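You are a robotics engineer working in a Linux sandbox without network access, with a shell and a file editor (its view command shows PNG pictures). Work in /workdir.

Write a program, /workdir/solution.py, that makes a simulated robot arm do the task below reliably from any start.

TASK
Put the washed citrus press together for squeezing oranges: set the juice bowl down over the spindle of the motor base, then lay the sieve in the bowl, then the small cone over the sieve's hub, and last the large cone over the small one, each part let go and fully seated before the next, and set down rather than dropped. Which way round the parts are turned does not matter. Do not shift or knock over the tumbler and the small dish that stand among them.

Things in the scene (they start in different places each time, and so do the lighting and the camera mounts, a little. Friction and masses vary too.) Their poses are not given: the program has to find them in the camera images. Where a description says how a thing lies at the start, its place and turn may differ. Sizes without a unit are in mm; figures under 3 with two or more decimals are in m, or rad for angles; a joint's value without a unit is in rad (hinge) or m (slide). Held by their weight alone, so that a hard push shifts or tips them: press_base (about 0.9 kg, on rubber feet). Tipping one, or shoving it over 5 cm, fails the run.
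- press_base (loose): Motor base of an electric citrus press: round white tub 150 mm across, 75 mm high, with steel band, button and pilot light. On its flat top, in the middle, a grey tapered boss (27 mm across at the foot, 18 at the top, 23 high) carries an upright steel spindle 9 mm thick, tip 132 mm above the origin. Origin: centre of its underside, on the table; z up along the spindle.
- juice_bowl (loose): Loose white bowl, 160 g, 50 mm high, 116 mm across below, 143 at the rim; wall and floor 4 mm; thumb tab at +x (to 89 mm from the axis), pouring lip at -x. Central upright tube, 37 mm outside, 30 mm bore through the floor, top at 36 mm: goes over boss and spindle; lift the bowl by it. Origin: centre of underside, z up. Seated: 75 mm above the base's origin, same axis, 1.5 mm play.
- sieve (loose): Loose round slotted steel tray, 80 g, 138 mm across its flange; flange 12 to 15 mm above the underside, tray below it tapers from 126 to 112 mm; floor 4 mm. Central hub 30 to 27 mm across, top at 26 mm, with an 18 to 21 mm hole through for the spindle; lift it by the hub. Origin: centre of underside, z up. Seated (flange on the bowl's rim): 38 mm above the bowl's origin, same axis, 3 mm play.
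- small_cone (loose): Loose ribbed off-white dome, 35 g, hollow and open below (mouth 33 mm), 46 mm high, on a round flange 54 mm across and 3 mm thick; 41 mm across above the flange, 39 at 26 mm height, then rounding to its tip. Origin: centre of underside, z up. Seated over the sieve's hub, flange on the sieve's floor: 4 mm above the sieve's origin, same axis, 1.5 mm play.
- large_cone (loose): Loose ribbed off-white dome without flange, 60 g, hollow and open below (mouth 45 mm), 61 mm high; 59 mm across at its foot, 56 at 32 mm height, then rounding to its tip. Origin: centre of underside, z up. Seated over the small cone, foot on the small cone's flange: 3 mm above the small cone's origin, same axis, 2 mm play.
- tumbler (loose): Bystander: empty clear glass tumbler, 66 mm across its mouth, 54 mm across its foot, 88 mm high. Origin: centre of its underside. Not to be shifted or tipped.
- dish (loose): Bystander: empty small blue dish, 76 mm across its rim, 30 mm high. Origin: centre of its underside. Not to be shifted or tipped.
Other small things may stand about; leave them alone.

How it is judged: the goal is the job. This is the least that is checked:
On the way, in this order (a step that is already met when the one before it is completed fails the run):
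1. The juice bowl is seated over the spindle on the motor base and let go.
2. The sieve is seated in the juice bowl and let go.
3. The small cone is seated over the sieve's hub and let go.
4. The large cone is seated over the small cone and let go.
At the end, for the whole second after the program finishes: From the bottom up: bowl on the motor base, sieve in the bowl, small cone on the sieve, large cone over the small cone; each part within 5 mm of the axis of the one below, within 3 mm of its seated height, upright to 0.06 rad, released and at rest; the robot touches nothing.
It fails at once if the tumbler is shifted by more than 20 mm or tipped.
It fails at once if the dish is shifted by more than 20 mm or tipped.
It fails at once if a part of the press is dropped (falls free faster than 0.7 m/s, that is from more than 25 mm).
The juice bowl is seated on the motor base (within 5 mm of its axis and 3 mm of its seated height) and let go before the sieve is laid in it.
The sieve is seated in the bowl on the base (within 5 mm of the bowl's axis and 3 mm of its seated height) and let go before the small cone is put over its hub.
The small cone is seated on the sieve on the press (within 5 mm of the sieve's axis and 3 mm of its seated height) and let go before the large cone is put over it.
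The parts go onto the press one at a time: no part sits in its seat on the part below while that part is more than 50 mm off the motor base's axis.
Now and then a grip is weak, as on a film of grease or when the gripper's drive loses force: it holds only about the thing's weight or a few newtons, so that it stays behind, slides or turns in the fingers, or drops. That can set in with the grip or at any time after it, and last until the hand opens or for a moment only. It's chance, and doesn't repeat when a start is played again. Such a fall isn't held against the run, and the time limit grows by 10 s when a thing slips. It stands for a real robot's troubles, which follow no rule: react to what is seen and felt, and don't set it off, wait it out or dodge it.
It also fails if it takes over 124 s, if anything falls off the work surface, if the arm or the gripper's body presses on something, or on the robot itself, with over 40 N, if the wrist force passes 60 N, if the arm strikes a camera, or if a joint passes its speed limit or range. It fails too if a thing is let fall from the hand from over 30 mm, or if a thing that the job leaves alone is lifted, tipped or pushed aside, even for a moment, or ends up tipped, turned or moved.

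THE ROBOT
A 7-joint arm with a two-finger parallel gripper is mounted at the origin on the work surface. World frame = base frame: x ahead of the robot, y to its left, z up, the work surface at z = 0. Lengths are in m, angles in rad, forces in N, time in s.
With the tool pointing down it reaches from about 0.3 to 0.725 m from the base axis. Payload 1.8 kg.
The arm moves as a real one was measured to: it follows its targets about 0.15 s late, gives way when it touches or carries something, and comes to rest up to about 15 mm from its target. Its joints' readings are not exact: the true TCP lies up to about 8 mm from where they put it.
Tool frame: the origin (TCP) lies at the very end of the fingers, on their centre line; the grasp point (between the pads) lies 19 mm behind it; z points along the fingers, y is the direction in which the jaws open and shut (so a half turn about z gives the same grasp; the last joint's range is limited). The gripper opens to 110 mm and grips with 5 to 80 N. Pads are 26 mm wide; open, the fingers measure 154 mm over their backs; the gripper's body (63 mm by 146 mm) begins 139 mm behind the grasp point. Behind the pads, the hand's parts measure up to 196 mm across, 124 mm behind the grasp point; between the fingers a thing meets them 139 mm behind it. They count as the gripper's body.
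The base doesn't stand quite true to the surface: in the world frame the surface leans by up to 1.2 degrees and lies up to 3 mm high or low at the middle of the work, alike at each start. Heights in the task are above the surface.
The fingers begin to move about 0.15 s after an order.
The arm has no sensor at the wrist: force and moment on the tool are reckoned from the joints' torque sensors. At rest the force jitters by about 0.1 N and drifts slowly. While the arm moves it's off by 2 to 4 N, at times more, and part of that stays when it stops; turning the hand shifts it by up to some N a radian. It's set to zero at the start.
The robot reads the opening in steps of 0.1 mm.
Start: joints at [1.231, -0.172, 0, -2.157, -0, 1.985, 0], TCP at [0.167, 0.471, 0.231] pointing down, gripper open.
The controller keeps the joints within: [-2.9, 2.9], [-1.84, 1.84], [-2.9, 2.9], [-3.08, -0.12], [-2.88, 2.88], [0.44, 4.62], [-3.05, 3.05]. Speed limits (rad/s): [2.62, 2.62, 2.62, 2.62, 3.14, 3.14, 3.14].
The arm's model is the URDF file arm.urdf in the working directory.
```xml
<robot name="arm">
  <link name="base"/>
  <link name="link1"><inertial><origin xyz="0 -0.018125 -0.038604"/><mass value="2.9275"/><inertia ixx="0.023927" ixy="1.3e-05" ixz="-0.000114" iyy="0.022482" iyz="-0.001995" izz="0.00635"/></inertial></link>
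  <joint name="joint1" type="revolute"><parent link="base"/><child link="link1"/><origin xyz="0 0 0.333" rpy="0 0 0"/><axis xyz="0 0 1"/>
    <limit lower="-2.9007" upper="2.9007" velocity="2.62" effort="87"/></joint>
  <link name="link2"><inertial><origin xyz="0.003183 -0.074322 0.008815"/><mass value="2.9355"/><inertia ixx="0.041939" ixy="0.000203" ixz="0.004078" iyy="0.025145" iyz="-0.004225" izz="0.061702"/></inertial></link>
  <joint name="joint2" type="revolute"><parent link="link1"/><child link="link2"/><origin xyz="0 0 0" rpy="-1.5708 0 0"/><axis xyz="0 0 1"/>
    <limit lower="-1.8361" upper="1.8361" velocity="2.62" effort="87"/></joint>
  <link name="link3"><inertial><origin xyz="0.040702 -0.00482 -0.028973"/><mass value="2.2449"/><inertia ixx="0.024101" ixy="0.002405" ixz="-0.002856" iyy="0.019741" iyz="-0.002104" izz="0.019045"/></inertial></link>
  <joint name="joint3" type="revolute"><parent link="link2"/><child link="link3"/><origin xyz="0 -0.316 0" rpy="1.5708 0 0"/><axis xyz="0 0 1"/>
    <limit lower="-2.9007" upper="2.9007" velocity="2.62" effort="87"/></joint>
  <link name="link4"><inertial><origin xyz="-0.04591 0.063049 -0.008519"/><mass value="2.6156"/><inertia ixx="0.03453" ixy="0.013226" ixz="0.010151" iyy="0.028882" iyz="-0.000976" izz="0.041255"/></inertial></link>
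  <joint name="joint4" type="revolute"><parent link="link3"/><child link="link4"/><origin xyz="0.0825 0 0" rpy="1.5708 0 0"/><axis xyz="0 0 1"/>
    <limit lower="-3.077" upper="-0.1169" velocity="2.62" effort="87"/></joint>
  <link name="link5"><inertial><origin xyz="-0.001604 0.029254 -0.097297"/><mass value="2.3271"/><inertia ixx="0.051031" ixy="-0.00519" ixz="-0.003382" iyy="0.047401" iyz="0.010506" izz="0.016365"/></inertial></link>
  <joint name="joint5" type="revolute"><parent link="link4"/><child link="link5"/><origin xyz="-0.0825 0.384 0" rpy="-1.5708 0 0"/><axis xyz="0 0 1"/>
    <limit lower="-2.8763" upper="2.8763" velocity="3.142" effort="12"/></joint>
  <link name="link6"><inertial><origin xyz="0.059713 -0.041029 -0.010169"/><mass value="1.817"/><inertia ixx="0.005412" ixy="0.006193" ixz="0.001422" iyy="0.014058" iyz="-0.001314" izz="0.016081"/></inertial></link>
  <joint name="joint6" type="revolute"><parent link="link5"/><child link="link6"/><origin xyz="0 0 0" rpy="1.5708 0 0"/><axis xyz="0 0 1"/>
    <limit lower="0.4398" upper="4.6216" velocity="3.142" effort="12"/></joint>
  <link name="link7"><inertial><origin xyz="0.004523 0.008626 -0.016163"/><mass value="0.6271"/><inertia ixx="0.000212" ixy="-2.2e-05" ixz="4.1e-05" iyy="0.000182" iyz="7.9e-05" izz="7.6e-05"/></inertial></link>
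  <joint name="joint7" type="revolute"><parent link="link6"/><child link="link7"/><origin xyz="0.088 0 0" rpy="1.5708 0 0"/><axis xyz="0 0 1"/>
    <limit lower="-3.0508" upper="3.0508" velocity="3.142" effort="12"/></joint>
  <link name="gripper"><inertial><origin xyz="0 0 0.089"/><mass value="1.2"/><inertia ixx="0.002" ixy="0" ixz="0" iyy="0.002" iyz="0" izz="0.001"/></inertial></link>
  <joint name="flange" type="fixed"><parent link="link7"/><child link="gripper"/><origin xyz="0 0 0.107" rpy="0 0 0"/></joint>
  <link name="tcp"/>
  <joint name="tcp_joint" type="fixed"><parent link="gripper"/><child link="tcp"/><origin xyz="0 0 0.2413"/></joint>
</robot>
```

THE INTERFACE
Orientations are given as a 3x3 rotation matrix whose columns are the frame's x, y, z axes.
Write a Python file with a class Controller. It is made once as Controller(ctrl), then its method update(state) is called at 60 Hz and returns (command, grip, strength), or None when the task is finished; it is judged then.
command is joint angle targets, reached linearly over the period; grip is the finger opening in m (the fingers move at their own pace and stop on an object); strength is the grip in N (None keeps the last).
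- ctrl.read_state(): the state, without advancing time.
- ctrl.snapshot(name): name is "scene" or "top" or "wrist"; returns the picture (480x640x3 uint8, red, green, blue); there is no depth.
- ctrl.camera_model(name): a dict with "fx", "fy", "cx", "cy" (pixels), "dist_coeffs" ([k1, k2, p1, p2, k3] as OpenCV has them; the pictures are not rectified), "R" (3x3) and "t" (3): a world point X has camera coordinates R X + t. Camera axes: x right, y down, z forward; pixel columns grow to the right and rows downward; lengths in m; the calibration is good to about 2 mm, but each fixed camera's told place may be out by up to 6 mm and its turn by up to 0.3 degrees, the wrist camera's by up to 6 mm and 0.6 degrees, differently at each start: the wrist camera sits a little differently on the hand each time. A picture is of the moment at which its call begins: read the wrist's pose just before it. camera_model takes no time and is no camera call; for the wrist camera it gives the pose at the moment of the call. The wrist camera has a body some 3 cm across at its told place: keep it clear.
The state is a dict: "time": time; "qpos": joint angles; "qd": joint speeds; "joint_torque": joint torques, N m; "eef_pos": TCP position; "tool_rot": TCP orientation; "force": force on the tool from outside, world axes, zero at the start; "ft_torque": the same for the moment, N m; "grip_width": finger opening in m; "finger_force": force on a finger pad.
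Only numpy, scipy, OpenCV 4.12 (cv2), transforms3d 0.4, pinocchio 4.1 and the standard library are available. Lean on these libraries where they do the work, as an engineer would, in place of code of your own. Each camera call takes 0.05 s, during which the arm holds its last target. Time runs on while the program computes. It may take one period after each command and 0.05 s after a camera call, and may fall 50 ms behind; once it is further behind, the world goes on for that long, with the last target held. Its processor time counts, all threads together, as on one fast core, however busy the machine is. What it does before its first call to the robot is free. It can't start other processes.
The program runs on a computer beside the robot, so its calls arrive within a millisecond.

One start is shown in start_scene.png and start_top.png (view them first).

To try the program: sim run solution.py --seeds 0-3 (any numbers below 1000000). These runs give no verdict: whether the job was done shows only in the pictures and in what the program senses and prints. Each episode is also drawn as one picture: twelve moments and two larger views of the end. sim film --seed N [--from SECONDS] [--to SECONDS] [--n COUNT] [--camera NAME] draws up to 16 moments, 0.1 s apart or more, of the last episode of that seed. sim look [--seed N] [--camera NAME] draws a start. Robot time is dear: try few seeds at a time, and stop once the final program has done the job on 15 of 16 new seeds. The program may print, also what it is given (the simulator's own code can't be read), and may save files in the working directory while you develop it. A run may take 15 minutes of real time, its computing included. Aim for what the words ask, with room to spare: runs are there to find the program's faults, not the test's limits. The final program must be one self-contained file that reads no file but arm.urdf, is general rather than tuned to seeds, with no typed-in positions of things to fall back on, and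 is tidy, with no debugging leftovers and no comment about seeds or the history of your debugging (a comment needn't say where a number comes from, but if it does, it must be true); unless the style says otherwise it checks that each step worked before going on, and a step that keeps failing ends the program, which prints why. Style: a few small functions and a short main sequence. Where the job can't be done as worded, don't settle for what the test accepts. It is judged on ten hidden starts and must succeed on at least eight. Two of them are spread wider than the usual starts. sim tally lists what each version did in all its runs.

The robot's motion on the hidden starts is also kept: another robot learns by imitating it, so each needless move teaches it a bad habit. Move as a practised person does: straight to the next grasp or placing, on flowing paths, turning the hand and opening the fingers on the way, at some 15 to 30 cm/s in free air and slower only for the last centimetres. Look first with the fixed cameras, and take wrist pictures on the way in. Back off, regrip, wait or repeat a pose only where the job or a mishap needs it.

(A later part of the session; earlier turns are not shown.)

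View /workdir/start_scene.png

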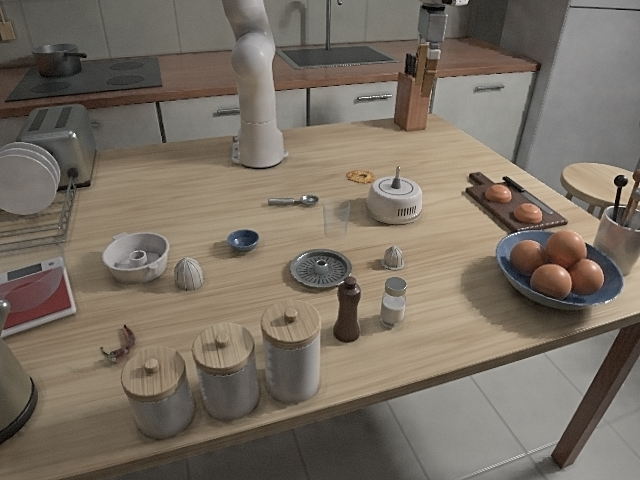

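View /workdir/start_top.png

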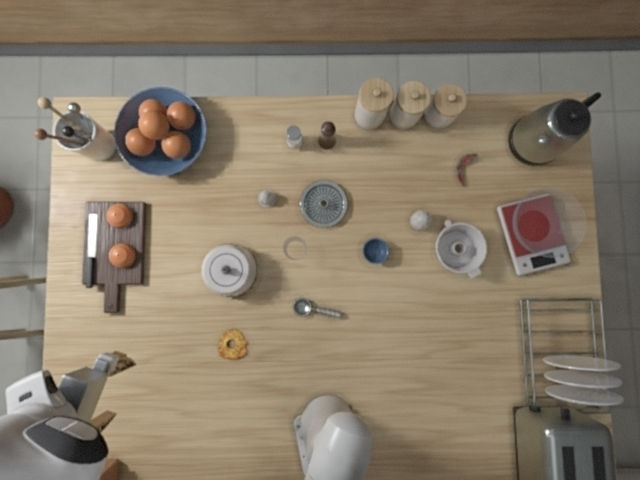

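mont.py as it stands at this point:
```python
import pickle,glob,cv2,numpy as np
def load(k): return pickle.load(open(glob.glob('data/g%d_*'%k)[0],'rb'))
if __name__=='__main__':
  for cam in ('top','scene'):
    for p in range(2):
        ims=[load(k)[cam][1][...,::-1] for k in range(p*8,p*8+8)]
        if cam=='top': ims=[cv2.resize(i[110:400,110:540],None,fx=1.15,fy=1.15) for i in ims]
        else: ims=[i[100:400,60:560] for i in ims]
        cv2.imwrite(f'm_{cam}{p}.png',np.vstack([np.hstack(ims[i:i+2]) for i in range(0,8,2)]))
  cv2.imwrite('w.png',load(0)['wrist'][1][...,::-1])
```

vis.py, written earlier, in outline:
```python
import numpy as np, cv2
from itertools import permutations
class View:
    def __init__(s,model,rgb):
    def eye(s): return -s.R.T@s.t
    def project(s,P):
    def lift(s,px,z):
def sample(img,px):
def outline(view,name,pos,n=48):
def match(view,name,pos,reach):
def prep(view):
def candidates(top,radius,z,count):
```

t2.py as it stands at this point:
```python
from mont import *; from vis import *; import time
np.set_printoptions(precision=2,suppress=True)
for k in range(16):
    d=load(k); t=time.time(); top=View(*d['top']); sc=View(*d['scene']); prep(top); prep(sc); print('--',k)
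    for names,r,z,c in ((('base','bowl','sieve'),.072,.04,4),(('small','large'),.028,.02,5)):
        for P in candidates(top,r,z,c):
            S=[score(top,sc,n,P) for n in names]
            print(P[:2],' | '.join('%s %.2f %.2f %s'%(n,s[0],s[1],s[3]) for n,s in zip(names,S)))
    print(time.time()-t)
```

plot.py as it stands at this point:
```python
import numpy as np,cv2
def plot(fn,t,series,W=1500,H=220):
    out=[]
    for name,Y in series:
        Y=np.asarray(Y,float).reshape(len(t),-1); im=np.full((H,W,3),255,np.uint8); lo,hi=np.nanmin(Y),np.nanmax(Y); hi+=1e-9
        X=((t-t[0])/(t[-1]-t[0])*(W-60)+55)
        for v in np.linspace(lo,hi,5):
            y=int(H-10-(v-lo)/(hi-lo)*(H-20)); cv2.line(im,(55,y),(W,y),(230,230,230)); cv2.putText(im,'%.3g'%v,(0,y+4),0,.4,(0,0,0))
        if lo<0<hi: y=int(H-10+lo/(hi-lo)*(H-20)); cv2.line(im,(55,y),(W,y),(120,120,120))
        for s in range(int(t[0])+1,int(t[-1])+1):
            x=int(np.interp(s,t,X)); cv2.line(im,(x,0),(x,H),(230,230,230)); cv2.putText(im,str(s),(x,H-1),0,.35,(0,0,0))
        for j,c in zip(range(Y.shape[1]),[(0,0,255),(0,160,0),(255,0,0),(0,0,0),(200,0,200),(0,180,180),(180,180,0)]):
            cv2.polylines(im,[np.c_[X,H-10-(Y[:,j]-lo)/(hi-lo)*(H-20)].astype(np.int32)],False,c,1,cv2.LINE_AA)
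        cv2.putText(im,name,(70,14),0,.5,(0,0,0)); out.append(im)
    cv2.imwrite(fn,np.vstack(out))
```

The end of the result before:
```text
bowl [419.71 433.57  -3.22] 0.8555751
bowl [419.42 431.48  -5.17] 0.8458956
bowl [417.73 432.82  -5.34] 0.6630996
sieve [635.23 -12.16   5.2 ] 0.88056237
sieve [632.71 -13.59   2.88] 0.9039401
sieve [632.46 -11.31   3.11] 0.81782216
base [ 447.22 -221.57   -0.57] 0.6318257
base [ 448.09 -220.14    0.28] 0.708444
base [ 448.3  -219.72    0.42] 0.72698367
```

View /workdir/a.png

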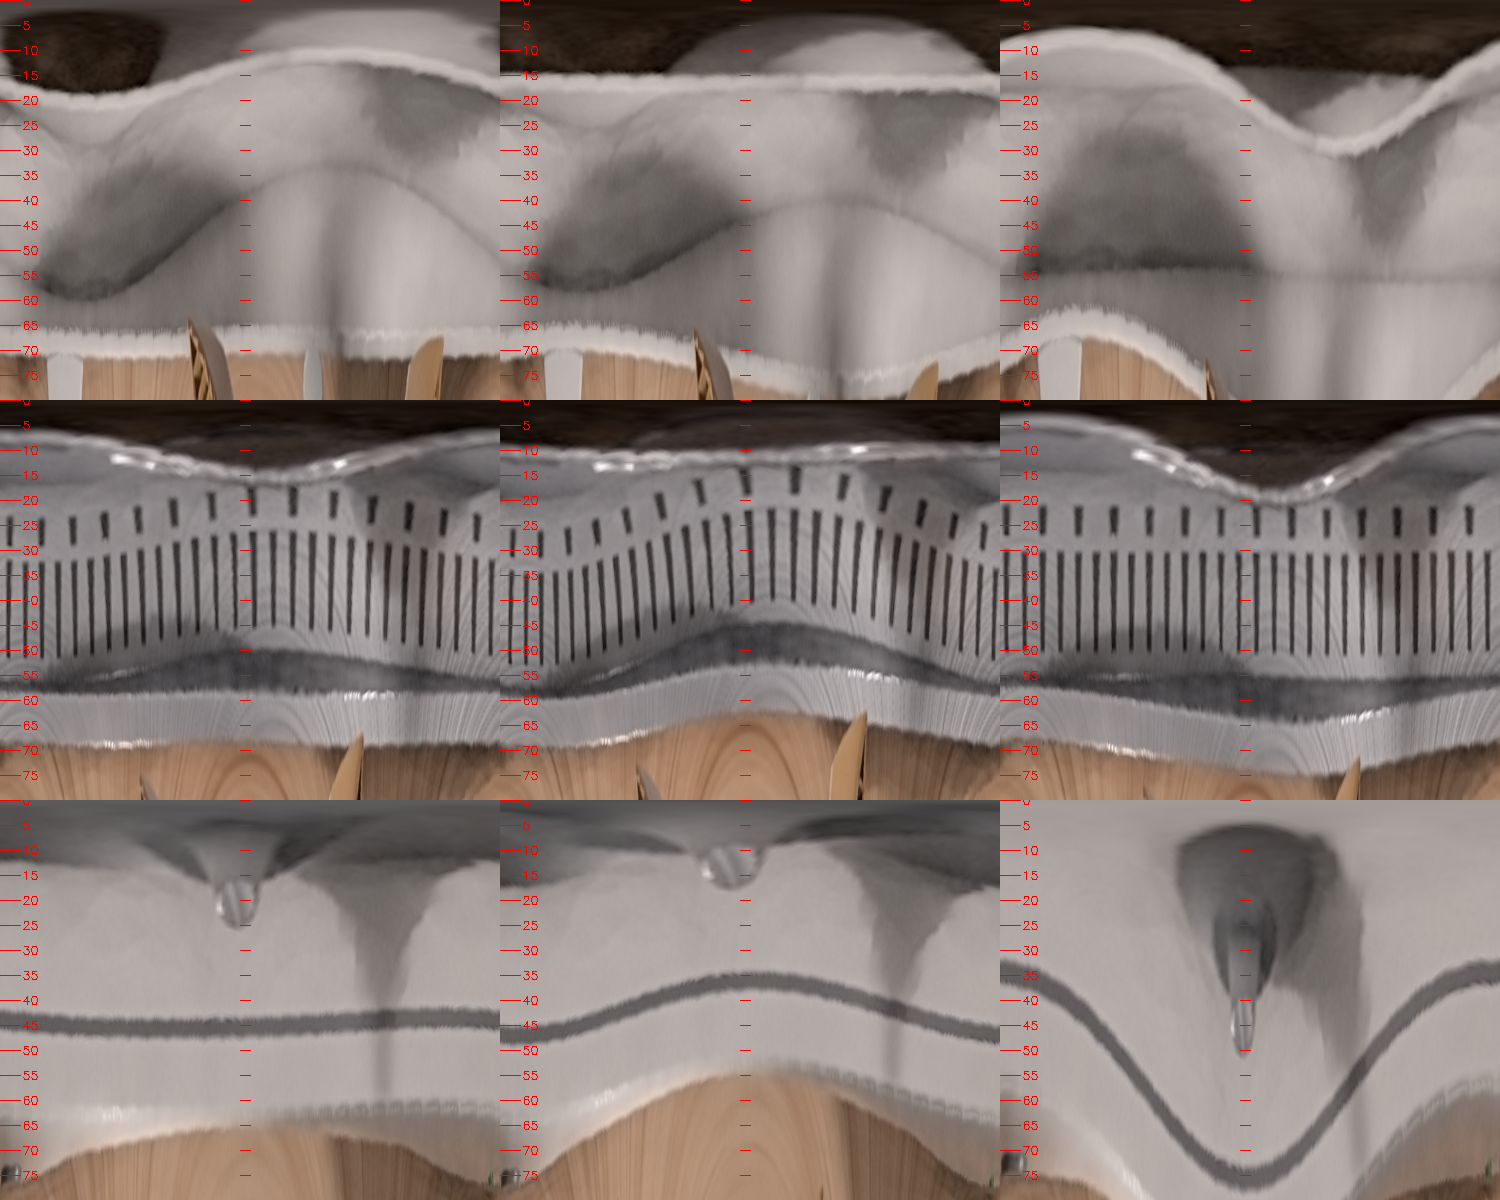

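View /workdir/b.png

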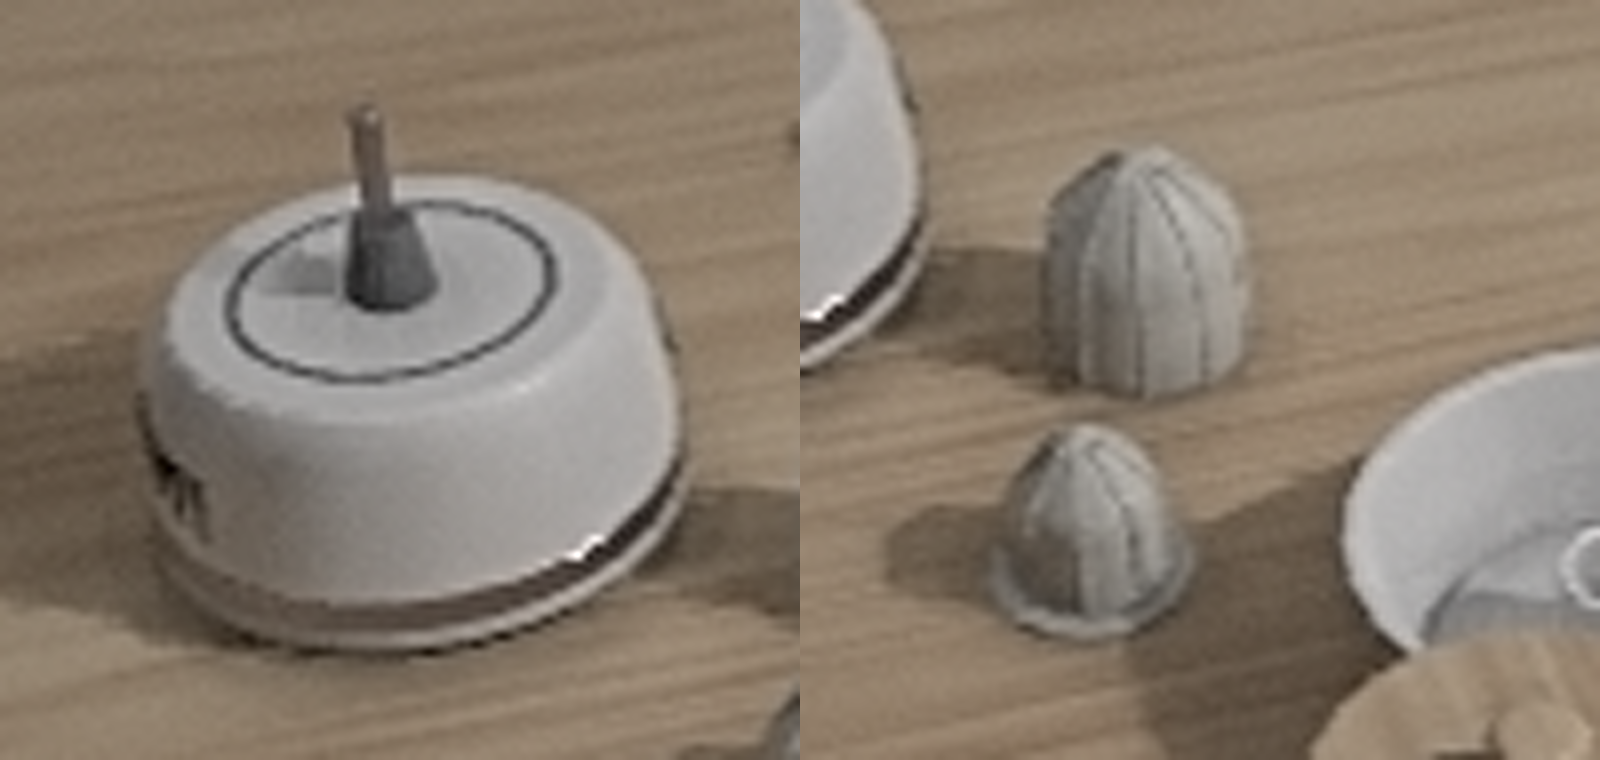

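```bash
cd /workdir; cat > t2.py <<'E'
from mont import *; from vis import *; import time
np.set_printoptions(precision=2,suppress=True)
PROFILES.update(base=[(74,0),(75,16),(67,68),(62,75)],small=[(27,0),(27,3),(19.5,26),(12,39),(2,46)],large=[(29.5,0),(28,32),(18,50),(3,61)])
for k in range(16):
    d=load(k); t=time.time(); top=View(*d['top']); sc=View(*d['scene']); prep(top); prep(sc); print('--',k)
    for names,r,z,c in ((('base','bowl','sieve'),.072,.04,3),(('small','large'),.028,.02,5)):
        for P in candidates(top,r,z,c):
            if abs(P[1])>.46: continue
            S=[score(top,sc,n,P) for n in names]
            p,n=outline(top,names[-1],S[-1][2]); c0=p.mean(0); ins=np.concatenate([c0+(p-c0)*f for f in (.2,.4,.6)])[None]
            o=np.sort(sample(top.raw,(p+4*n)[None])[0])
            print(P[:2],' | '.join('%s %.2f %.2f'%(n,s[0],s[1]) for n,s in zip(names,S)),' raw %.2f lumsd %.2f out %.2f'%(np.median(sample(top.raw,ins)),sample(top.lum,ins).std(),o[-3]))
E
python t2.py
```

```text
-- 0
[ 0.63 -0.  ] base 0.34 0.07 | bowl 0.47 0.25 | sieve 0.70 0.48  raw 1.11 lumsd 0.06 out -0.03
[ 0.45 -0.21] base 0.56 0.37 | bowl 0.45 0.18 | sieve 0.37 0.14  raw 1.00 lumsd 0.12 out 0.80
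[0.42 0.44] base 0.36 0.17 | bowl 0.50 0.28 | sieve 0.34 0.12  raw 0.99 lumsd 0.19 out 0.93
[0.29 0.07] small 0.50 0.26 | large 0.41 0.18  raw 1.09 lumsd 0.22 out 0.16
[ 0.63 -0.2 ] small 0.53 0.45 | large 0.30 0.21  raw 0.80 lumsd 0.09 out -0.13
[0.42 0.23] small 0.33 0.22 | large 0.35 0.23  raw 0.79 lumsd 0.17 out 0.13
-- 1
[ 0.66 -0.04] base 0.34 0.10 | bowl 0.50 0.13 | sieve 0.64 0.32  raw 1.13 lumsd 0.13 out 0.07
[0.55 0.29] base 0.45 0.34 | bowl 0.42 0.31 | sieve 0.39 0.16  raw 0.98 lumsd 0.18 out 0.52
[ 0.4 -0.3] base 0.45 0.21 | bowl 0.52 0.48 | sieve 0.38 0.17  raw 0.95 lumsd 0.24 out 0.75
[0.32 0.04] small 0.55 0.29 | large 0.44 0.21  raw 1.12 lumsd 0.25 out 0.22
[0.57 0.02] small 0.38 0.29 | large 0.39 0.38  raw 0.81 lumsd 0.15 out 0.12
[ 0.53 -0.19] small 0.39 0.41 | large 0.29 0.18  raw 0.75 lumsd 0.16 out 0.08
-- 2
[ 0.35 -0.33] base 0.37 0.22 | bowl 0.56 0.25 | sieve 0.70 0.44  raw 1.09 lumsd 0.10 out -0.00
[ 0.7 -0.1] base 0.56 0.30 | bowl 0.45 0.16 | sieve 0.35 0.07  raw 1.03 lumsd 0.16 out 0.83
[0.39 0.31] base 0.54 0.22 | bowl 0.57 0.35 | sieve 0.39 0.19  raw 1.02 lumsd 0.20 out 0.86
[ 0.35 -0.01] small 0.52 0.25 | large 0.40 0.18  raw 1.07 lumsd 0.29 out 0.13
[ 0.5 -0.1] small 0.43 0.23 | large 0.45 0.31  raw 0.85 lumsd 0.13 out 0.07
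[0.6  0.34] small 0.40 0.30 | large 0.24 0.16  raw 0.64 lumsd 0.20 out 0.07
-- 3
[ 0.55 -0.02] base 0.35 0.20 | bowl 0.43 0.24 | sieve 0.59 0.43  raw 1.06 lumsd 0.10 out 0.10
[0.48 0.32] base 0.40 0.24 | bowl 0.35 0.24 | sieve 0.40 0.09  raw 0.97 lumsd 0.19 out 0.53
[ 0.57 -0.42] base 0.33 0.20 | bowl 0.47 0.37 | sieve 0.28 0.09  raw 0.94 lumsd 0.24 out 0.86
[0.64 0.11] small 0.45 0.25 | large 0.43 0.23  raw 0.82 lumsd 0.15 out 0.02
[0.35 0.02] small 0.43 0.24 | large 0.37 0.17  raw 1.04 lumsd 0.30 out 0.24
[0.39 0.2 ] small 0.40 0.27 | large 0.32 0.17  raw 0.72 lumsd 0.21 out 0.00
-- 4
[ 0.45 -0.29] base 0.34 0.23 | bowl 0.48 0.20 | sieve 0.63 0.45  raw 1.12 lumsd 0.09 out 0.11
[ 0.69 -0.1 ] base 0.58 0.33 | bowl 0.46 0.19 | sieve 0.36 0.08  raw 1.00 lumsd 0.16 out 0.80
[0.44 0.38] base 0.42 0.20 | bowl 0.49 0.27 | sieve 0.35 0.18  raw 0.99 lumsd 0.18 out 0.92
[0.31 0.01] small 0.51 0.25 | large 0.42 0.19  raw 1.12 lumsd 0.28 out 0.31
[0.56 0.28] small 0.38 0.20 | large 0.36 0.25  raw 0.77 lumsd 0.19 out 0.04
[0.48 0.06] small 0.39 0.31 | large 0.35 0.17  raw 0.73 lumsd 0.19 out 0.11
-- 5
[0.41 0.26] base 0.33 0.21 | bowl 0.42 0.23 | sieve 0.63 0.35  raw 1.18 lumsd 0.11 out 0.14
[ 0.71 -0.06] base 0.59 0.21 | bowl 0.57 0.33 | sieve 0.36 0.04  raw 1.06 lumsd 0.31 out 0.94
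[ 0.46 -0.27] base 0.56 0.42 | bowl 0.44 0.32 | sieve 0.35 0.22  raw 1.07 lumsd 0.16 out 0.88
[ 0.32 -0.  ] small 0.55 0.27 | large 0.44 0.20  raw 1.16 lumsd 0.31 out 0.31
[ 0.54 -0.14] small 0.45 0.24 | large 0.45 0.37  raw 0.86 lumsd 0.13 out 0.08
[ 0.63 -0.18] small 0.49 0.46 | large 0.31 0.17  raw 0.79 lumsd 0.16 out -0.05
-- 6
[0.57 0.42] base 0.27 0.19 | bowl 0.38 0.14 | sieve 0.55 0.45  raw 1.00 lumsd 0.10 out 0.09
[0.63 0.08] base 0.45 0.18 | bowl 0.44 0.27 | sieve 0.29 0.11  raw 0.90 lumsd 0.15 out 0.83
[ 0.5  -0.38] base 0.48 0.31 | bowl 0.36 0.26 | sieve 0.28 0.17  raw 0.96 lumsd 0.13 out 0.96
[0.36 0.02] small 0.47 0.31 | large 0.41 0.22  raw 0.95 lumsd 0.21 out 0.37
[0.44 0.12] small 0.40 0.17 | large 0.38 0.17  raw 0.70 lumsd 0.09 out -0.04
[0.52 0.27] small 0.35 0.14 | large 0.26 0.11  raw 0.66 lumsd 0.17 out 0.11
[ 0.69 -0.24] small 0.26 0.39 | large 0.29 0.30  raw 1.64 lumsd 0.08 out 1.24
-- 7
[0.54 0.1 ] base 0.33 0.23 | bowl 0.42 0.20 | sieve 0.70 0.47  raw 1.09 lumsd 0.09 out -0.03
[0.57 0.26] base 0.49 0.19 | bowl 0.60 0.31 | sieve 0.41 0.09  raw 1.04 lumsd 0.22 out 0.85
[ 0.43 -0.21] base 0.62 0.34 | bowl 0.50 0.26 | sieve 0.38 0.16  raw 1.05 lumsd 0.12 out 0.77
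[ 0.59 -0.11] small 0.49 0.18 | large 0.51 0.30  raw 0.86 lumsd 0.12 out -0.13
[ 0.51 -0.01] small 0.54 0.39 | large 0.40 0.17  raw 0.84 lumsd 0.16 out 0.03
[0.33 0.04] small 0.41 0.19 | large 0.35 0.13  raw 1.05 lumsd 0.27 out 0.17
-- 8
[0.44 0.38] base 0.39 0.22 | bowl 0.55 0.23 | sieve 0.69 0.48  raw 1.17 lumsd 0.19 out 0.09
[0.66 0.03] base 0.45 0.25 | bowl 0.42 0.21 | sieve 0.36 0.11  raw 0.92 lumsd 0.17 out 0.66
[ 0.35 -0.25] base 0.47 0.17 | bowl 0.48 0.30 | sieve 0.30 0.13  raw 0.87 lumsd 0.23 out 0.77
[0.29 0.03] small 0.53 0.27 | large 0.42 0.20  raw 1.17 lumsd 0.24 out 0.24
[0.5  0.07] small 0.42 0.22 | large 0.43 0.25  raw 0.80 lumsd 0.17 out 0.07
[ 0.59 -0.23] small 0.41 0.36 | large 0.27 0.18  raw 0.79 lumsd 0.10 out 0.05
-- 9
[ 0.68 -0.  ] base 0.31 0.18 | bowl 0.45 0.15 | sieve 0.58 0.39  raw 1.08 lumsd 0.10 out 0.10
[ 0.55 -0.28] base 0.51 0.34 | bowl 0.39 0.21 | sieve 0.32 0.14  raw 0.93 lumsd 0.13 out 0.72
[0.45 0.23] base 0.54 0.21 | bowl 0.52 0.38 | sieve 0.35 0.14  raw 0.92 lumsd 0.24 out 0.85
[0.34 0.04] small 0.53 0.31 | large 0.45 0.23  raw 1.06 lumsd 0.20 out 0.29
[ 0.49 -0.08] small 0.46 0.44 | large 0.36 0.17  raw 0.76 lumsd 0.14 out -0.03
[0.7  0.21] small 0.34 0.26 | large 0.34 0.29  raw 0.71 lumsd 0.16 out 0.12
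-- 10
[ 0.64 -0.05] base 0.35 0.19 | bowl 0.46 0.16 | sieve 0.60 0.41  raw 1.12 lumsd 0.08 out 0.13
[ 0.41 -0.28] base 0.59 0.33 | bowl 0.46 0.26 | sieve 0.35 0.14  raw 1.00 lumsd 0.13 out 0.75
[0.55 0.24] base 0.49 0.19 | bowl 0.50 0.33 | sieve 0.35 0.16  raw 0.95 lumsd 0.16 out 0.85
[ 0.49 -0.11] small 0.46 0.29 | large 0.48 0.34  raw 0.81 lumsd 0.13 out -0.06
[0.33 0.07] small 0.46 0.23 | large 0.38 0.17  raw 1.05 lumsd 0.24 out 0.24
[0.47 0.04] small 0.44 0.36 | large 0.38 0.15  raw 0.73 lumsd 0.16 out -0.03
-- 11
[0.33 0.39] base 0.33 0.24 | bowl 0.46 0.25 | sieve 0.63 0.44  raw 1.05 lumsd 0.16 out 0.14
[0.54 0.09] base 0.44 0.27 | bowl 0.44 0.23 | sieve 0.40 0.12  raw 0.94 lumsd 0.19 out 0.34
[ 0.38 -0.28] base 0.42 0.21 | bowl 0.49 0.40 | sieve 0.34 0.12  raw 0.91 lumsd 0.21 out 0.79
[ 0.37 -0.  ] small 0.50 0.29 | large 0.42 0.21  raw 1.03 lumsd 0.23 out 0.17
[0.75 0.06] small 0.47 0.11 | large 0.37 0.16  raw 0.91 lumsd 0.06 out 0.00
[ 0.5  -0.12] small 0.39 0.26 | large 0.39 0.31  raw 0.80 lumsd 0.12 out 0.09
[0.64 0.26] small 0.41 0.35 | large 0.26 0.19  raw 0.61 lumsd 0.17 out 0.02
-- 12
[0.68 0.05] base 0.36 0.25 | bowl 0.53 0.27 | sieve 0.63 0.59  raw 1.10 lumsd 0.11 out 0.12
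[ 0.58 -0.16] base 0.53 0.44 | bowl 0.44 0.31 | sieve 0.36 0.24  raw 1.03 lumsd 0.17 out 0.78
[0.41 0.39] base 0.43 0.16 | bowl 0.58 0.49 | sieve 0.39 0.45  raw 1.01 lumsd 0.21 out 0.94
[0.37 0.02] small 0.64 0.20 | large 0.55 0.13  raw 1.09 lumsd 0.22 out 0.18
[0.49 0.06] small 0.43 0.31 | large 0.46 0.44  raw 0.84 lumsd 0.17 out 0.09
[0.57 0.22] small 0.42 0.40 | large 0.30 0.18  raw 0.76 lumsd 0.18 out 0.12
-- 13
[ 0.6  -0.09] base 0.33 0.25 | bowl 0.45 0.23 | sieve 0.57 0.57  raw 1.04 lumsd 0.06 out 0.12
[ 0.44 -0.2 ] base 0.53 0.38 | bowl 0.47 0.36 | sieve 0.39 0.20  raw 1.03 lumsd 0.12 out 0.76
[0.52 0.25] base 0.52 0.23 | bowl 0.50 0.42 | sieve 0.34 0.23  raw 1.00 lumsd 0.20 out 0.84
[0.36 0.03] small 0.56 0.31 | large 0.46 0.23  raw 1.04 lumsd 0.21 out 0.26
[ 0.68 -0.22] small 0.44 0.45 | large 0.29 0.20  raw 0.77 lumsd 0.11 out 0.02
[0.68 0.21] small 0.38 0.19 | large 0.37 0.32  raw 0.78 lumsd 0.13 out 0.06
-- 14
[0.63 0.02] base 0.38 0.13 | bowl 0.51 0.19 | sieve 0.64 0.50  raw 1.16 lumsd 0.11 out 0.16
[ 0.51 -0.37] base 0.48 0.20 | bowl 0.50 0.43 | sieve 0.33 0.12  raw 1.03 lumsd 0.27 out 0.97
[0.55 0.38] base 0.44 0.32 | bowl 0.38 0.28 | sieve 0.41 0.14  raw 1.04 lumsd 0.19 out 0.66
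[ 0.43 -0.11] small 0.52 0.39 | large 0.41 0.18  raw 0.84 lumsd 0.15 out -0.02
[ 0.59 -0.19] small 0.41 0.19 | large 0.47 0.34  raw 0.85 lumsd 0.11 out 0.05
[0.33 0.04] small 0.52 0.27 | large 0.43 0.20  raw 1.16 lumsd 0.24 out 0.43
-- 15
[0.5  0.36] base 0.35 0.26 | bowl 0.49 0.28 | sieve 0.60 0.51  raw 1.03 lumsd 0.11 out 0.15
[ 0.61 -0.05] base 0.45 0.33 | bowl 0.42 0.30 | sieve 0.37 0.21  raw 0.95 lumsd 0.16 out 0.48
[ 0.44 -0.37] base 0.35 0.26 | bowl 0.48 0.51 | sieve 0.32 0.14  raw 0.93 lumsd 0.20 out 0.89
[0.33 0.02] small 0.54 0.31 | large 0.47 0.23  raw 0.98 lumsd 0.20 out 0.24
[0.42 0.08] small 0.41 0.34 | large 0.41 0.40  raw 0.75 lumsd 0.12 out 0.06
[ 0.53 -0.22] small 0.38 0.42 | large 0.28 0.19  raw 0.73 lumsd 0.12 out 0.19
```

```bash
cd /workdir; cat > solution.py <<'E'
"""Assembles the citrus press: bowl, sieve, small cone and large cone go onto the motor base.

The fixed cameras find the parts. On the way in, the wrist camera measures the part, how it
sits in the hand, and its seat. Each part is lowered until it is felt to rest, let go and checked.
"""
from collections import deque, namedtuple
from itertools import permutations

import cv2
import numpy as np
import pinocchio as pin
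from scipy.spatial.transform import Rotation

cv2.setNumThreads(1)

MM = 1e-3
TICK = 1 / 60
UP = np.array([0.0, 0.0, 1.0])

# ---------------------------------------------------------------- the parts

# Profiles and visible circular edges of the round things, as (radius, height) in mm.
PROFILE = {
    "base": [(74, 0), (75, 16), (67, 68), (62, 75)],
    "bowl": [(58, 0), (71.1, 50)],
    "sieve": [(56, 0), (68.6, 12), (68.6, 15)],
    "small cone": [(26.8, 0), (26.8, 3), (19.5, 26), (13, 38), (2, 46)],
    "large cone": [(29.5, 0), (28, 32), (18, 50), (3, 61)],
}
RINGS = {
    "base": [(43.2, 75), (46.4, 75)],
    "bowl": [(66.6, 50), (18.3, 36), (14.9, 36)],
    "sieve": [(58.2, 15), (9.3, 26)],
    "small cone": [],
    "large cone": [],
}

# width: where it is gripped; tips: fingertip height above its origin; top: its height;
# seat: its seated height above the base's origin; entry: height of the press before it goes on.
Part = namedtuple("Part", "name width tips top seat entry")
PARTS = [
    Part("bowl", 0.037, 0.011, 0.050, 0.075, 0.132),
    Part("sieve", 0.029, 0.009, 0.026, 0.113, 0.132),
    Part("small cone", 0.041, 0.008, 0.046, 0.117, 0.139),
    Part("large cone", 0.058, 0.010, 0.061, 0.120, 0.163),
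]

CRUISE = 0.28        # m/s in free air
TRAVEL_HEIGHT = 0.165  # clears the spindle and the things that stand about
LOW_CLUTTER = 0.09   # below this height the hand moves only up and down
JAW_ROOM = 0.022     # opening beyond a part's width
GRIP_FORCE = 25.0
ATTEMPTS = 4


class Mishap(Exception):
    """A step did not work."""


# ---------------------------------------------------------------- pictures

ANGLES = np.linspace(0, 2 * np.pi, 72, endpoint=False)
CIRCLE = np.c_[np.cos(ANGLES), np.sin(ANGLES)]


class View:
    """A picture with its camera. Channels: warmth (log red/blue, which ignores shadows) and log brightness."""

    def __init__(self, model, rgb):
        self.focal = np.array([model["fx"], model["fy"]])
        self.centre = np.array([model["cx"], model["cy"]])
        self.k1 = model["dist_coeffs"][0]
        self.R, self.t = model["R"], model["t"]
        log = cv2.log(cv2.GaussianBlur(rgb.astype(np.float32), (0, 0), 0.7) + 8)
        self.image = cv2.transform(log, np.array([[3, 0, -3], [0, 1, 0]], np.float32))
        self.free = np.ones(rgb.shape[:2], np.float32)

    def rebase(self, R, p):
        """Use the frame with pose (R, p) in the present frame from now on."""
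        self.R, self.t = self.R @ R, self.t + self.R @ p

    @property
    def eye(self):
        return -self.R.T @ self.t

    def project(self, points):
        cam = points @ self.R.T + self.t
        u = cam[..., :2] / cam[..., 2:]
        return u * (1 + self.k1 * (u * u).sum(-1, keepdims=True)) * self.focal + self.centre

    def unproject(self, px, z):
        u = (px - self.centre) / self.focal
        u = u / (1 + self.k1 * (u * u).sum(-1, keepdims=True))
        ray = np.concatenate([u, np.ones_like(u[..., :1])], -1) @ self.R
        return self.eye + ray * ((z - self.eye[2]) / ray[..., 2:])

    def hide(self, points, margin=7):
        """Ignore what lies behind the convex hull of the points."""
        hull = cv2.convexHull(self.project(points).astype(np.int32))
        cv2.fillConvexPoly(self.free, hull, 0)
        cv2.polylines(self.free, [hull], True, 0, margin)


def sample(image, px):
    """Image values at an (m, n, 2) array of pixels; zero outside the picture."""
    return cv2.remap(image, px.astype(np.float32), None, cv2.INTER_LINEAR)


def circles(radii_heights):
    return np.concatenate([np.c_[CIRCLE * r, np.full(len(CIRCLE), z)] for r, z in radii_heights]) * MM


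def normals(tangents):
    return tangents[:, ::-1] * [1, -1] / np.linalg.norm(tangents, axis=1, keepdims=True)


def shifts(reach, step):
    r = np.arange(-reach, reach + 0.1, step)
    return np.stack(np.meshgrid(r, r), -1).reshape(-1, 1, 2)


def silhouette(view, name, pos):
    """Points on a thing's outline, relative to its origin; CIRCLE holds their normals in the picture."""
    points = circles(PROFILE[name])
    return points[(view.project(points + pos) @ CIRCLE.T).argmax(0)]


def edges_of(view, name, pos):
    """A thing's visible edge points, relative to its origin, and their normals in the picture."""
    points, across = [silhouette(view, name, pos)], [CIRCLE]
    for ring in RINGS[name]:
        points.append(circles([ring]))
        px = view.project(points[-1] + pos)
        across.append(normals(np.roll(px, 1, 0) - np.roll(px, -1, 0)))
    return np.concatenate(points), np.concatenate(across)


def contrast(view, px, across):
    step = sample(view.image, px + 0.8 * across) - sample(view.image, px - 0.8 * across)
    inside = sample(view.free, px + 2 * across) * sample(view.free, px - 2 * across) > 0.99
    return np.hypot(step[..., 0], step[..., 1]) * inside


def best_shift(view, px, across, reach):
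    """The shift in the picture that puts most of the points on edges, and its score."""
    tried = shifts(reach, 1.5)
    score = np.tanh(contrast(view, px + tried, across) / 0.3).sum(1)
    return score.max(), tried[score.argmax(), 0]


def nearest_edges(view, px, across, reach):
    """For each point, the distance along its normal to a near, strong edge, and a weight."""
    r = np.arange(-reach, reach + 0.01, 0.25)
    c = contrast(view, px[:, None] + r[:, None] * across[:, None], across[:, None])
    c = c * np.pad((c[:, 1:-1] >= c[:, :-2]) & (c[:, 1:-1] >= c[:, 2:]), ((0, 0), (1, 1)))
    best = (c * np.exp(-((r / reach) ** 2))).argmax(1)
    return r[best], np.tanh(c[np.arange(len(best)), best] / 0.3)


def snap_to_edges(view, points_at, across, start, spread):
    """Robust Gauss-Newton fit of points_at(x) to the edges. Returns x and each point's support, 0 to 1."""
    x = start
    for reach in (4, 3, 2, 2):
        px = view.project(points_at(x))
        offset, weight = nearest_edges(view, px, across, reach)
        jac = np.stack([((view.project(points_at(x + d)) - px) * across).sum(1) / 1e-4
                        for d in np.eye(len(x)) * 1e-4], 1)
        step = np.zeros(len(x))
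        for _ in range(4):
            w = weight / (1 + ((offset - jac @ step) / (0.3 * reach)) ** 2)
            step = np.linalg.solve(jac.T * w @ jac + np.diag(spread ** -2.0),
                                   jac.T @ (w * offset) + (start - x) / spread ** 2)
        x = x + step
    return x, weight * (np.abs(offset - jac @ step) < 1.2)


def measure(view, name, guess, reach, depths=(-6, 0, 6)):
    """Position of an upright thing within reach (pixels) and depths (mm) of the guess; None if it is not there."""
    tries = []
    for dz in depths:
        pos = guess + UP * dz * MM
        points, across = edges_of(view, name, pos)
        score, shift = best_shift(view, view.project(points[::2] + pos), across[::2], reach)
        tries.append((score, view.unproject(view.project(pos) + shift, pos[2])))
    pos = max(tries, key=lambda t: t[0])[1]
    points, across = edges_of(view, name, pos)
    pos, support = snap_to_edges(view, lambda x: points + x, across, pos, np.full(3, 0.01))
    seen = sample(view.free, view.project(points + pos)[None])[0] > 0.99
    return pos if seen.mean() > 0.4 and support[seen].mean() > 0.35 else None


def calibrate_wrist(view, opening):
    """Correction (R, p) to the wrist camera's told mount, from the fingers' inner edges; view in the tool frame."""
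    edge = np.r_[np.c_[np.linspace(-10, 10, 16), np.zeros(16)], np.c_[np.full(32, -13), np.linspace(-100, -3, 32)]] * MM
    points = np.concatenate([np.insert(edge, 1, side * opening / 2, axis=1) for side in (-1, 1)])
    along = np.where(points[:, 2:] == 0, [MM, 0, 0], [0, 0, MM])
    px, eye = view.project(points), view.eye
    across = normals(view.project(points + along) - px)
    near_tips = points[:, 2] > -0.05
    _, shift = best_shift(view, px[near_tips], across[near_tips], 21)
    start = np.r_[view.unproject(view.project(np.zeros(3)) + shift, 0), 0, 0, 0]
    x, support = snap_to_edges(view, lambda x: Rotation.from_rotvec(x[3:]).apply(points - eye) + eye + x[:3],
                               across, start, np.repeat([0.004, 0.006], 3))
    if support.mean() < 0.25:
        raise Mishap("the wrist camera does not see the fingers")
    R = Rotation.from_rotvec(x[3:]).as_matrix()
    return R, eye + x[:3] - R @ eye


def finger_points(side, opening, margin=0.0):
    """Corners of one finger and its carriage, in the tool frame."""
    return np.array([(x, side * (opening / 2 + y), -z)
                     for z, thick in ((0, 0.002), (0.03, 0.014), (0.06, 0.023), (0.09, 0.03), (0.12, 0.04))
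                     for y in (0, (thick + margin) / 2, thick + margin)
                     for x in (-0.013 - margin, 0, 0.013 + margin)])


# ---------------------------------------------------------------- the fixed cameras

def greyness(view):
    """0 on the wooden table, about 1 on white and steel, more on blue and below 0 on red."""
    warmth = view.image[..., 0]
    table = np.stack(np.meshgrid(np.linspace(0.3, 0.65, 20), np.linspace(-0.35, 0.35, 30), 0), -1)[:, :, 0]
    return 1 - warmth / np.median(sample(warmth, view.project(table)))


def round_blobs(top, grey, radius, count):
    """The places within the arm's reach that look most like a grey disc of this radius from above."""
    r = radius * top.focal[0] / top.eye[2]
    half = int(r + 6)
    d = np.hypot(*np.mgrid[-half:half + 1, -half:half + 1])
    disc, ring = d < r - 1, (d > r + 2) & (d < r + 6)
    response = cv2.filter2D(np.clip(grey, 0, 0.8) * (grey < 1.6), -1, disc / disc.sum() - ring / ring.sum())
    rows, cols = np.nonzero((response == cv2.dilate(response, np.ones((half, half)))) & (response > 0.12))
    places = top.unproject(np.c_[cols, rows], 0.03) * [1, 1, 0]
    distance = np.linalg.norm(places, axis=1)
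    order = np.argsort(-response[rows, cols])
    return places[order][((distance > 0.25) & (distance < 0.79) & (places[:, 0] > 0.1))[order]][:count]


def outline_match(view, grey, name, pos, reach):
    """How well a thing's outline parts grey from wood near pos, and where it does so best."""
    tried = shifts(reach, 0.75)
    px = view.project(silhouette(view, name, pos) + pos) + tried
    score = (sample(grey, px - 1.5 * CIRCLE).clip(0, 1) - sample(grey, px + 1.5 * CIRCLE).clip(0, 1)).mean(1)
    return score.max(), view.unproject(view.project(pos) + tried[score.argmax(), 0], 0)


class Survey:
    """The table as the two fixed cameras see it."""

    def __init__(self, ctrl):
        self.top, self.scene = (View(ctrl.camera_model(n), ctrl.snapshot(n)) for n in ("top", "scene"))
        self.top_grey, self.scene_grey = greyness(self.top), greyness(self.scene)

    def likeness(self, name, place):
        from_top, pos = outline_match(self.top, self.top_grey, name, place, 4.5)
        from_side, _ = outline_match(self.scene, self.scene_grey, name, pos, 7.5)
        inside = self.top.project(circles([(8, 30), (15, 30)]) + pos)
        too_grey = np.median(sample(self.top_grey, inside[None])) - 0.87 if "cone" in name else 0
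        return from_top + from_side - 2 * max(too_grey, 0), pos

    def find(self, names, taken=()):
        """Positions of the named things, all of about one size, leaving out the places already taken."""
        radius = max(r for r, _ in PROFILE[names[0]]) * MM
        places = [p for p in round_blobs(self.top, self.top_grey, radius, 8)
                  if all(np.linalg.norm((p - t)[:2]) > 0.04 for t in taken)]
        table = [{name: self.likeness(name, place) for name in names} for place in places]
        choices = [[row[name] for row, name in zip(rows, names)] for rows in permutations(table, len(names))]
        best = max(choices, key=lambda c: sum(score for score, _ in c), default=[(0, None)])
        if min(score for score, _ in best) < 0.35:
            raise Mishap("the fixed cameras do not find the " + " and ".join(names))
        return {name: pos for name, (_, pos) in zip(names, best)}

    def forget(self, name, pos):
        """This thing is no obstacle any more."""
        self.top.hide(circles(PROFILE[name]) + pos)

    def crowding(self, tcp, yaw, opening):
        """Share of the room around the open fingers that something other than bare table shows in."""
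        room = np.concatenate([finger_points(side, opening, m) for side in (-1, 1) for m in (0.005, 0.015, 0.025)])
        px = self.top.project(room @ pointing_down(yaw).T + tcp)[None]
        return np.mean(np.clip((np.abs(sample(self.top_grey, px)) - 0.12) / 0.15, 0, 1) * sample(self.top.free, px))


# ---------------------------------------------------------------- the arm

def pointing_down(yaw):
    c, s = np.cos(yaw), np.sin(yaw)
    return np.array([[c, s, 0], [s, -c, 0], [0, 0, -1]])


class Stroke:
    """A smooth move by delta = (x, y, z, yaw). Strokes that overlap in time add up to a flowing path."""

    def __init__(self, delta, speed, ramp=0.45):
        self.delta, self.ramp, self.start = np.asarray(delta, float), ramp, 0.0
        self.span = max(np.linalg.norm(self.delta[:3]) / speed, abs(self.delta[3]) / 1.4, 0.6 * ramp)
        self.duration = self.span + ramp

    def share(self, t):
        """Share of the stroke that is done t seconds after its start."""
        def ramped(s):
            u = np.clip(s / self.ramp, 0, 1)
            return self.ramp * (u ** 3 - u ** 4 / 2) + np.maximum(s - self.ramp, 0)
        return (ramped(t) - ramped(t - self.span)) / self.span

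    def time_after(self, distance):
        t = np.linspace(0, self.duration, 60)
        return np.interp(distance, self.share(t) * np.linalg.norm(self.delta[:3]), t)


class Arm:
    """Follows the sum of its strokes, making up for the servo's lag, sag and friction."""

    # The servo's spring, damper (at the flange and in the joints), friction and delay, identified from logged motion.
    SPRING = np.repeat([750.0, 15.0], 3), np.array([40.0, 30, 50, 25, 35, 25, 10])
    DAMPER = np.repeat([37.0, 2.0], 3), np.array([4.0, 6, 5, 5, 3, 2, 1])
    FRICTION = np.array([0.85, 1.3, 0.58, 0.95, 0.6, 0.87, 0.48])
    DELAY = 0.08
    KP, KI, CREEP, BAND = 0.3, 3.0, 6.0, 0.02

    def __init__(self, model, state):
        self.model, self.data = model, model.createData()
        self.tcp, self.flange = model.getFrameId("tcp"), model.getFrameId("gripper")
        R = state["tool_rot"]
        self.origin = np.r_[state["eef_pos"], np.arctan2(R[1, 0], R[0, 0])]
        self.strokes, self.clock = [], 0.0
        self.q = self.solve(state["qpos"], self.origin)
        self.qd, self.bias = np.zeros(7), np.zeros(7)
        self.history = deque([(0.0, self.q)], maxlen=12)
        self.behind = np.zeros(3)
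        self.yielding = False

    @property
    def goal(self):
        return self.origin + sum(s.delta for s in self.strokes)

    @property
    def time_left(self):
        return max((s.start + s.duration - self.clock for s in self.strokes), default=0.0)

    def pose(self, t):
        return self.origin + sum(s.delta * s.share(t - s.start) for s in self.strokes)

    def add(self, stroke, delay=0.0):
        stroke.start = self.clock + delay
        self.strokes.append(stroke)

    def aim(self, tcp):
        """Bend the present path to end at tcp."""
        self.add(Stroke(np.r_[tcp - self.goal[:3], 0], 0.1, ramp=0.2))

    def brake(self, ramp=0.15):
        """Drop the planned strokes and come smoothly to rest."""
        here = self.pose(self.clock)
        velocity = (here - self.pose(self.clock - TICK)) / TICK
        run_out = Stroke(velocity * ramp, np.inf, ramp)
        run_out.span, run_out.duration = ramp, 2 * ramp
        self.origin, self.strokes = here - run_out.delta / 2, []
        self.add(run_out, -ramp)

    def jacobian(self, q, frame):
        return pin.computeFrameJacobian(self.model, self.data, q, frame, pin.LOCAL_WORLD_ALIGNED)

    def solve(self, q, pose):
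        """Inverse kinematics from q, with the elbow kept upright."""
        q, moving = q.copy(), [0, 1, 3, 4, 5, 6]
        for _ in range(3):
            jac = self.jacobian(q, self.tcp)[:, moving]
            at = pin.updateFramePlacement(self.model, self.data, self.tcp)
            error = np.r_[pose[:3] - at.translation, pin.log3(pointing_down(pose[3]) @ at.rotation.T)]
            q[moving] += np.linalg.solve(jac.T @ jac + 1e-5 * np.eye(6), jac.T @ error)
        return np.clip(q, self.model.lowerPositionLimit + 0.05, self.model.upperPositionLimit - 0.05)

    def command(self, state, dt, lead):
        """Joint targets for the next period, dt after the last ones; lead runs ahead for a pause to come."""
        times, past = zip(*self.history)
        self.clock += dt
        error = np.array([np.interp(self.clock - TICK - self.DELAY, times, j) for j in np.array(past).T]) - state["qpos"]
        q = self.solve(self.q, self.pose(self.clock))
        qd = (q - self.q) / dt
        qdd = (qd - self.qd) / max(dt, self.clock - times[-2] - dt if len(times) > 1 else dt)
        self.q, self.qd = q, qd
        self.history.append((self.clock, q))
        self.strokes, done = [s for s in self.strokes if s.start + s.duration > self.clock], self.strokes
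        self.origin = self.origin + sum(s.delta for s in done if s not in self.strokes)

        self.behind = self.jacobian(q, self.tcp)[:3] @ error
        jac = self.jacobian(q, self.flange)
        spring, damper = (jac.T * at_flange @ jac + np.diag(in_joints) for at_flange, in_joints in (self.SPRING, self.DAMPER))
        if self.yielding:
            error = np.zeros(7)
        self.bias += self.KI * spring @ error * min(dt, 2 * TICK)
        torque = (damper @ qd + pin.crba(self.model, self.data, q) @ qdd + self.bias
                  + self.FRICTION * np.tanh((qd + self.CREEP * error) / self.BAND))
        return q + lead * qd + self.KP * error + np.linalg.solve(spring, torque)
E
cat > tune.py <<'E'
import numpy as np, solution as S, armsim, pinocchio as pin, sys; from plot import plot
from multiprocessing import Pool
np.set_printoptions(precision=2,suppress=True,linewidth=150)
def trial(par,seed=0,show=False):
    rng=np.random.default_rng(seed)
    S.Arm.KP,S.Arm.KI,S.Arm.CREEP,S.Arm.BAND=par
    q0=np.array([1.231,-.172,0,-2.157,0,1.985,0]); sim=armsim.Sim(q0,np.array([.85,1.33,.58,.96,.7,.87,.5])*rng.uniform(.75,1.25,7),np.array([-.05,-1.35,.15,.5,0,-.06,.08])+rng.normal(0,.15,7),.073,.007,.05)
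    M=armsim.M; D=M.createData(); F=M.getFrameId('tcp')
    def st():
        pin.framesForwardKinematics(M,D,sim.q); return dict(qpos=sim.q.copy(),eef_pos=D.oMf[F].translation.copy(),tool_rot=D.oMf[F].rotation.copy())
    a=S.Arm(M,st()); L=[]; E=[]
    def run(T,tag=0):
        for _ in range(int(T*60)):
            s=st(); c=a.command(s,1/60,0); sim.step(c); L.append(np.r_[sim.t,a.behind*1e3,(c-a.q)*1e3,tag])
    for g in ([.42,.4,.07,.5],[.65,-.1,.16,-.5],[.4,-.3,.07,-.5],[.55,.2,.16,.6]):
        up=S.Stroke([0,0,.18-a.goal[2],0],.28); a.add(up); h=S.Stroke(np.r_[g[:2]-a.goal[:2],0,g[3]-a.goal[3]],.28); a.add(h,.45)
        a.add(S.Stroke([0,0,g[2]-.18,0],.2),.45+h.duration-.4); run(a.time_left-.5); a.aim(a.goal[:3]+rng.normal(0,.003,3)); run(.55)
        a.add(S.Stroke([0,0,-.06,0],.08,.3)); run(1.1,1); run(.6,2)
    L=np.array(L)
    if show: plot('a.png',L[:,0],[('e',L[:,1:4]),('c',L[:,4:11]),('tag',L[:,-1])],H=330)
    m=L[:,-1]==1; return np.sqrt((L[m,1:3]**2).sum(1).mean()),np.abs(L[m,1:3]).max(),np.abs(L[m,3]).max(),np.abs(L[L[:,-1]==2,1:4]).max(),np.abs(L[:,1:4]).max(),np.abs(np.diff(L[:,4:11],axis=0)).mean()
def f(p): return p,np.mean([trial(p,s) for s in range(3)],0)
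if __name__=='__main__':
    P=[(kp,ki,c,b) for kp in (0,.5) for ki in (1.5,3) for c,b in ((0,.02),(3,.02),(6,.02),(3,.01),(6,.04))]
    for p,r in Pool(4).map(f,P): print(p,r)
    trial((.5,3,3,.02),0,True)
E
OMP_NUM_THREADS=1 python tune.py
```

View /workdir/a.png

```text
(0, 1.5, 0, 0.02) [1.13 2.14 1.56 0.71 4.07 0.84]
(0, 1.5, 3, 0.02) [1.06 2.08 1.47 0.72 4.07 0.85]
(0, 1.5, 6, 0.02) [0.95 1.78 1.42 0.61 4.08 0.88]
(0, 1.5, 3, 0.01) [0.98 1.74 1.28 0.6  3.91 0.88]
(0, 1.5, 6, 0.04) [1.07 1.99 1.8  0.5  4.21 0.84]
(0, 3, 0, 0.02) [0.9  1.94 1.85 0.72 3.8  0.85]
(0, 3, 3, 0.02) [0.78 1.63 1.78 0.73 3.8  0.87]
(0, 3, 6, 0.02) [0.7  1.42 1.71 0.52 3.8  0.89]
(0, 3, 3, 0.01) [0.69 1.39 1.58 0.55 3.59 0.9 ]
(0, 3, 6, 0.04) [0.88 1.83 2.23 0.76 4.   0.85]
(0.5, 1.5, 0, 0.02) [0.82 1.52 1.56 0.7  3.21 0.85]
(0.5, 1.5, 3, 0.02) [0.74 1.25 1.45 0.61 3.21 0.86]
(0.5, 1.5, 6, 0.02) [0.66 1.08 1.39 0.53 3.21 0.89]
(0.5, 1.5, 3, 0.01) [0.66 1.15 1.23 0.55 2.99 0.89]
(0.5, 1.5, 6, 0.04) [0.78 1.28 1.71 0.55 3.44 0.86]
(0.5, 3, 0, 0.02) [0.62 1.36 1.92 1.   3.13 0.86]
(0.5, 3, 3, 0.02) [0.53 1.03 1.86 0.96 3.12 0.88]
(0.5, 3, 6, 0.02) [0.53 1.15 1.81 0.85 3.48 0.91]
(0.5, 3, 3, 0.01) [0.51 1.35 1.56 0.74 2.95 0.91]
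(0.5, 3, 6, 0.04) [0.63 1.29 2.11 1.04 3.81 0.88]
```

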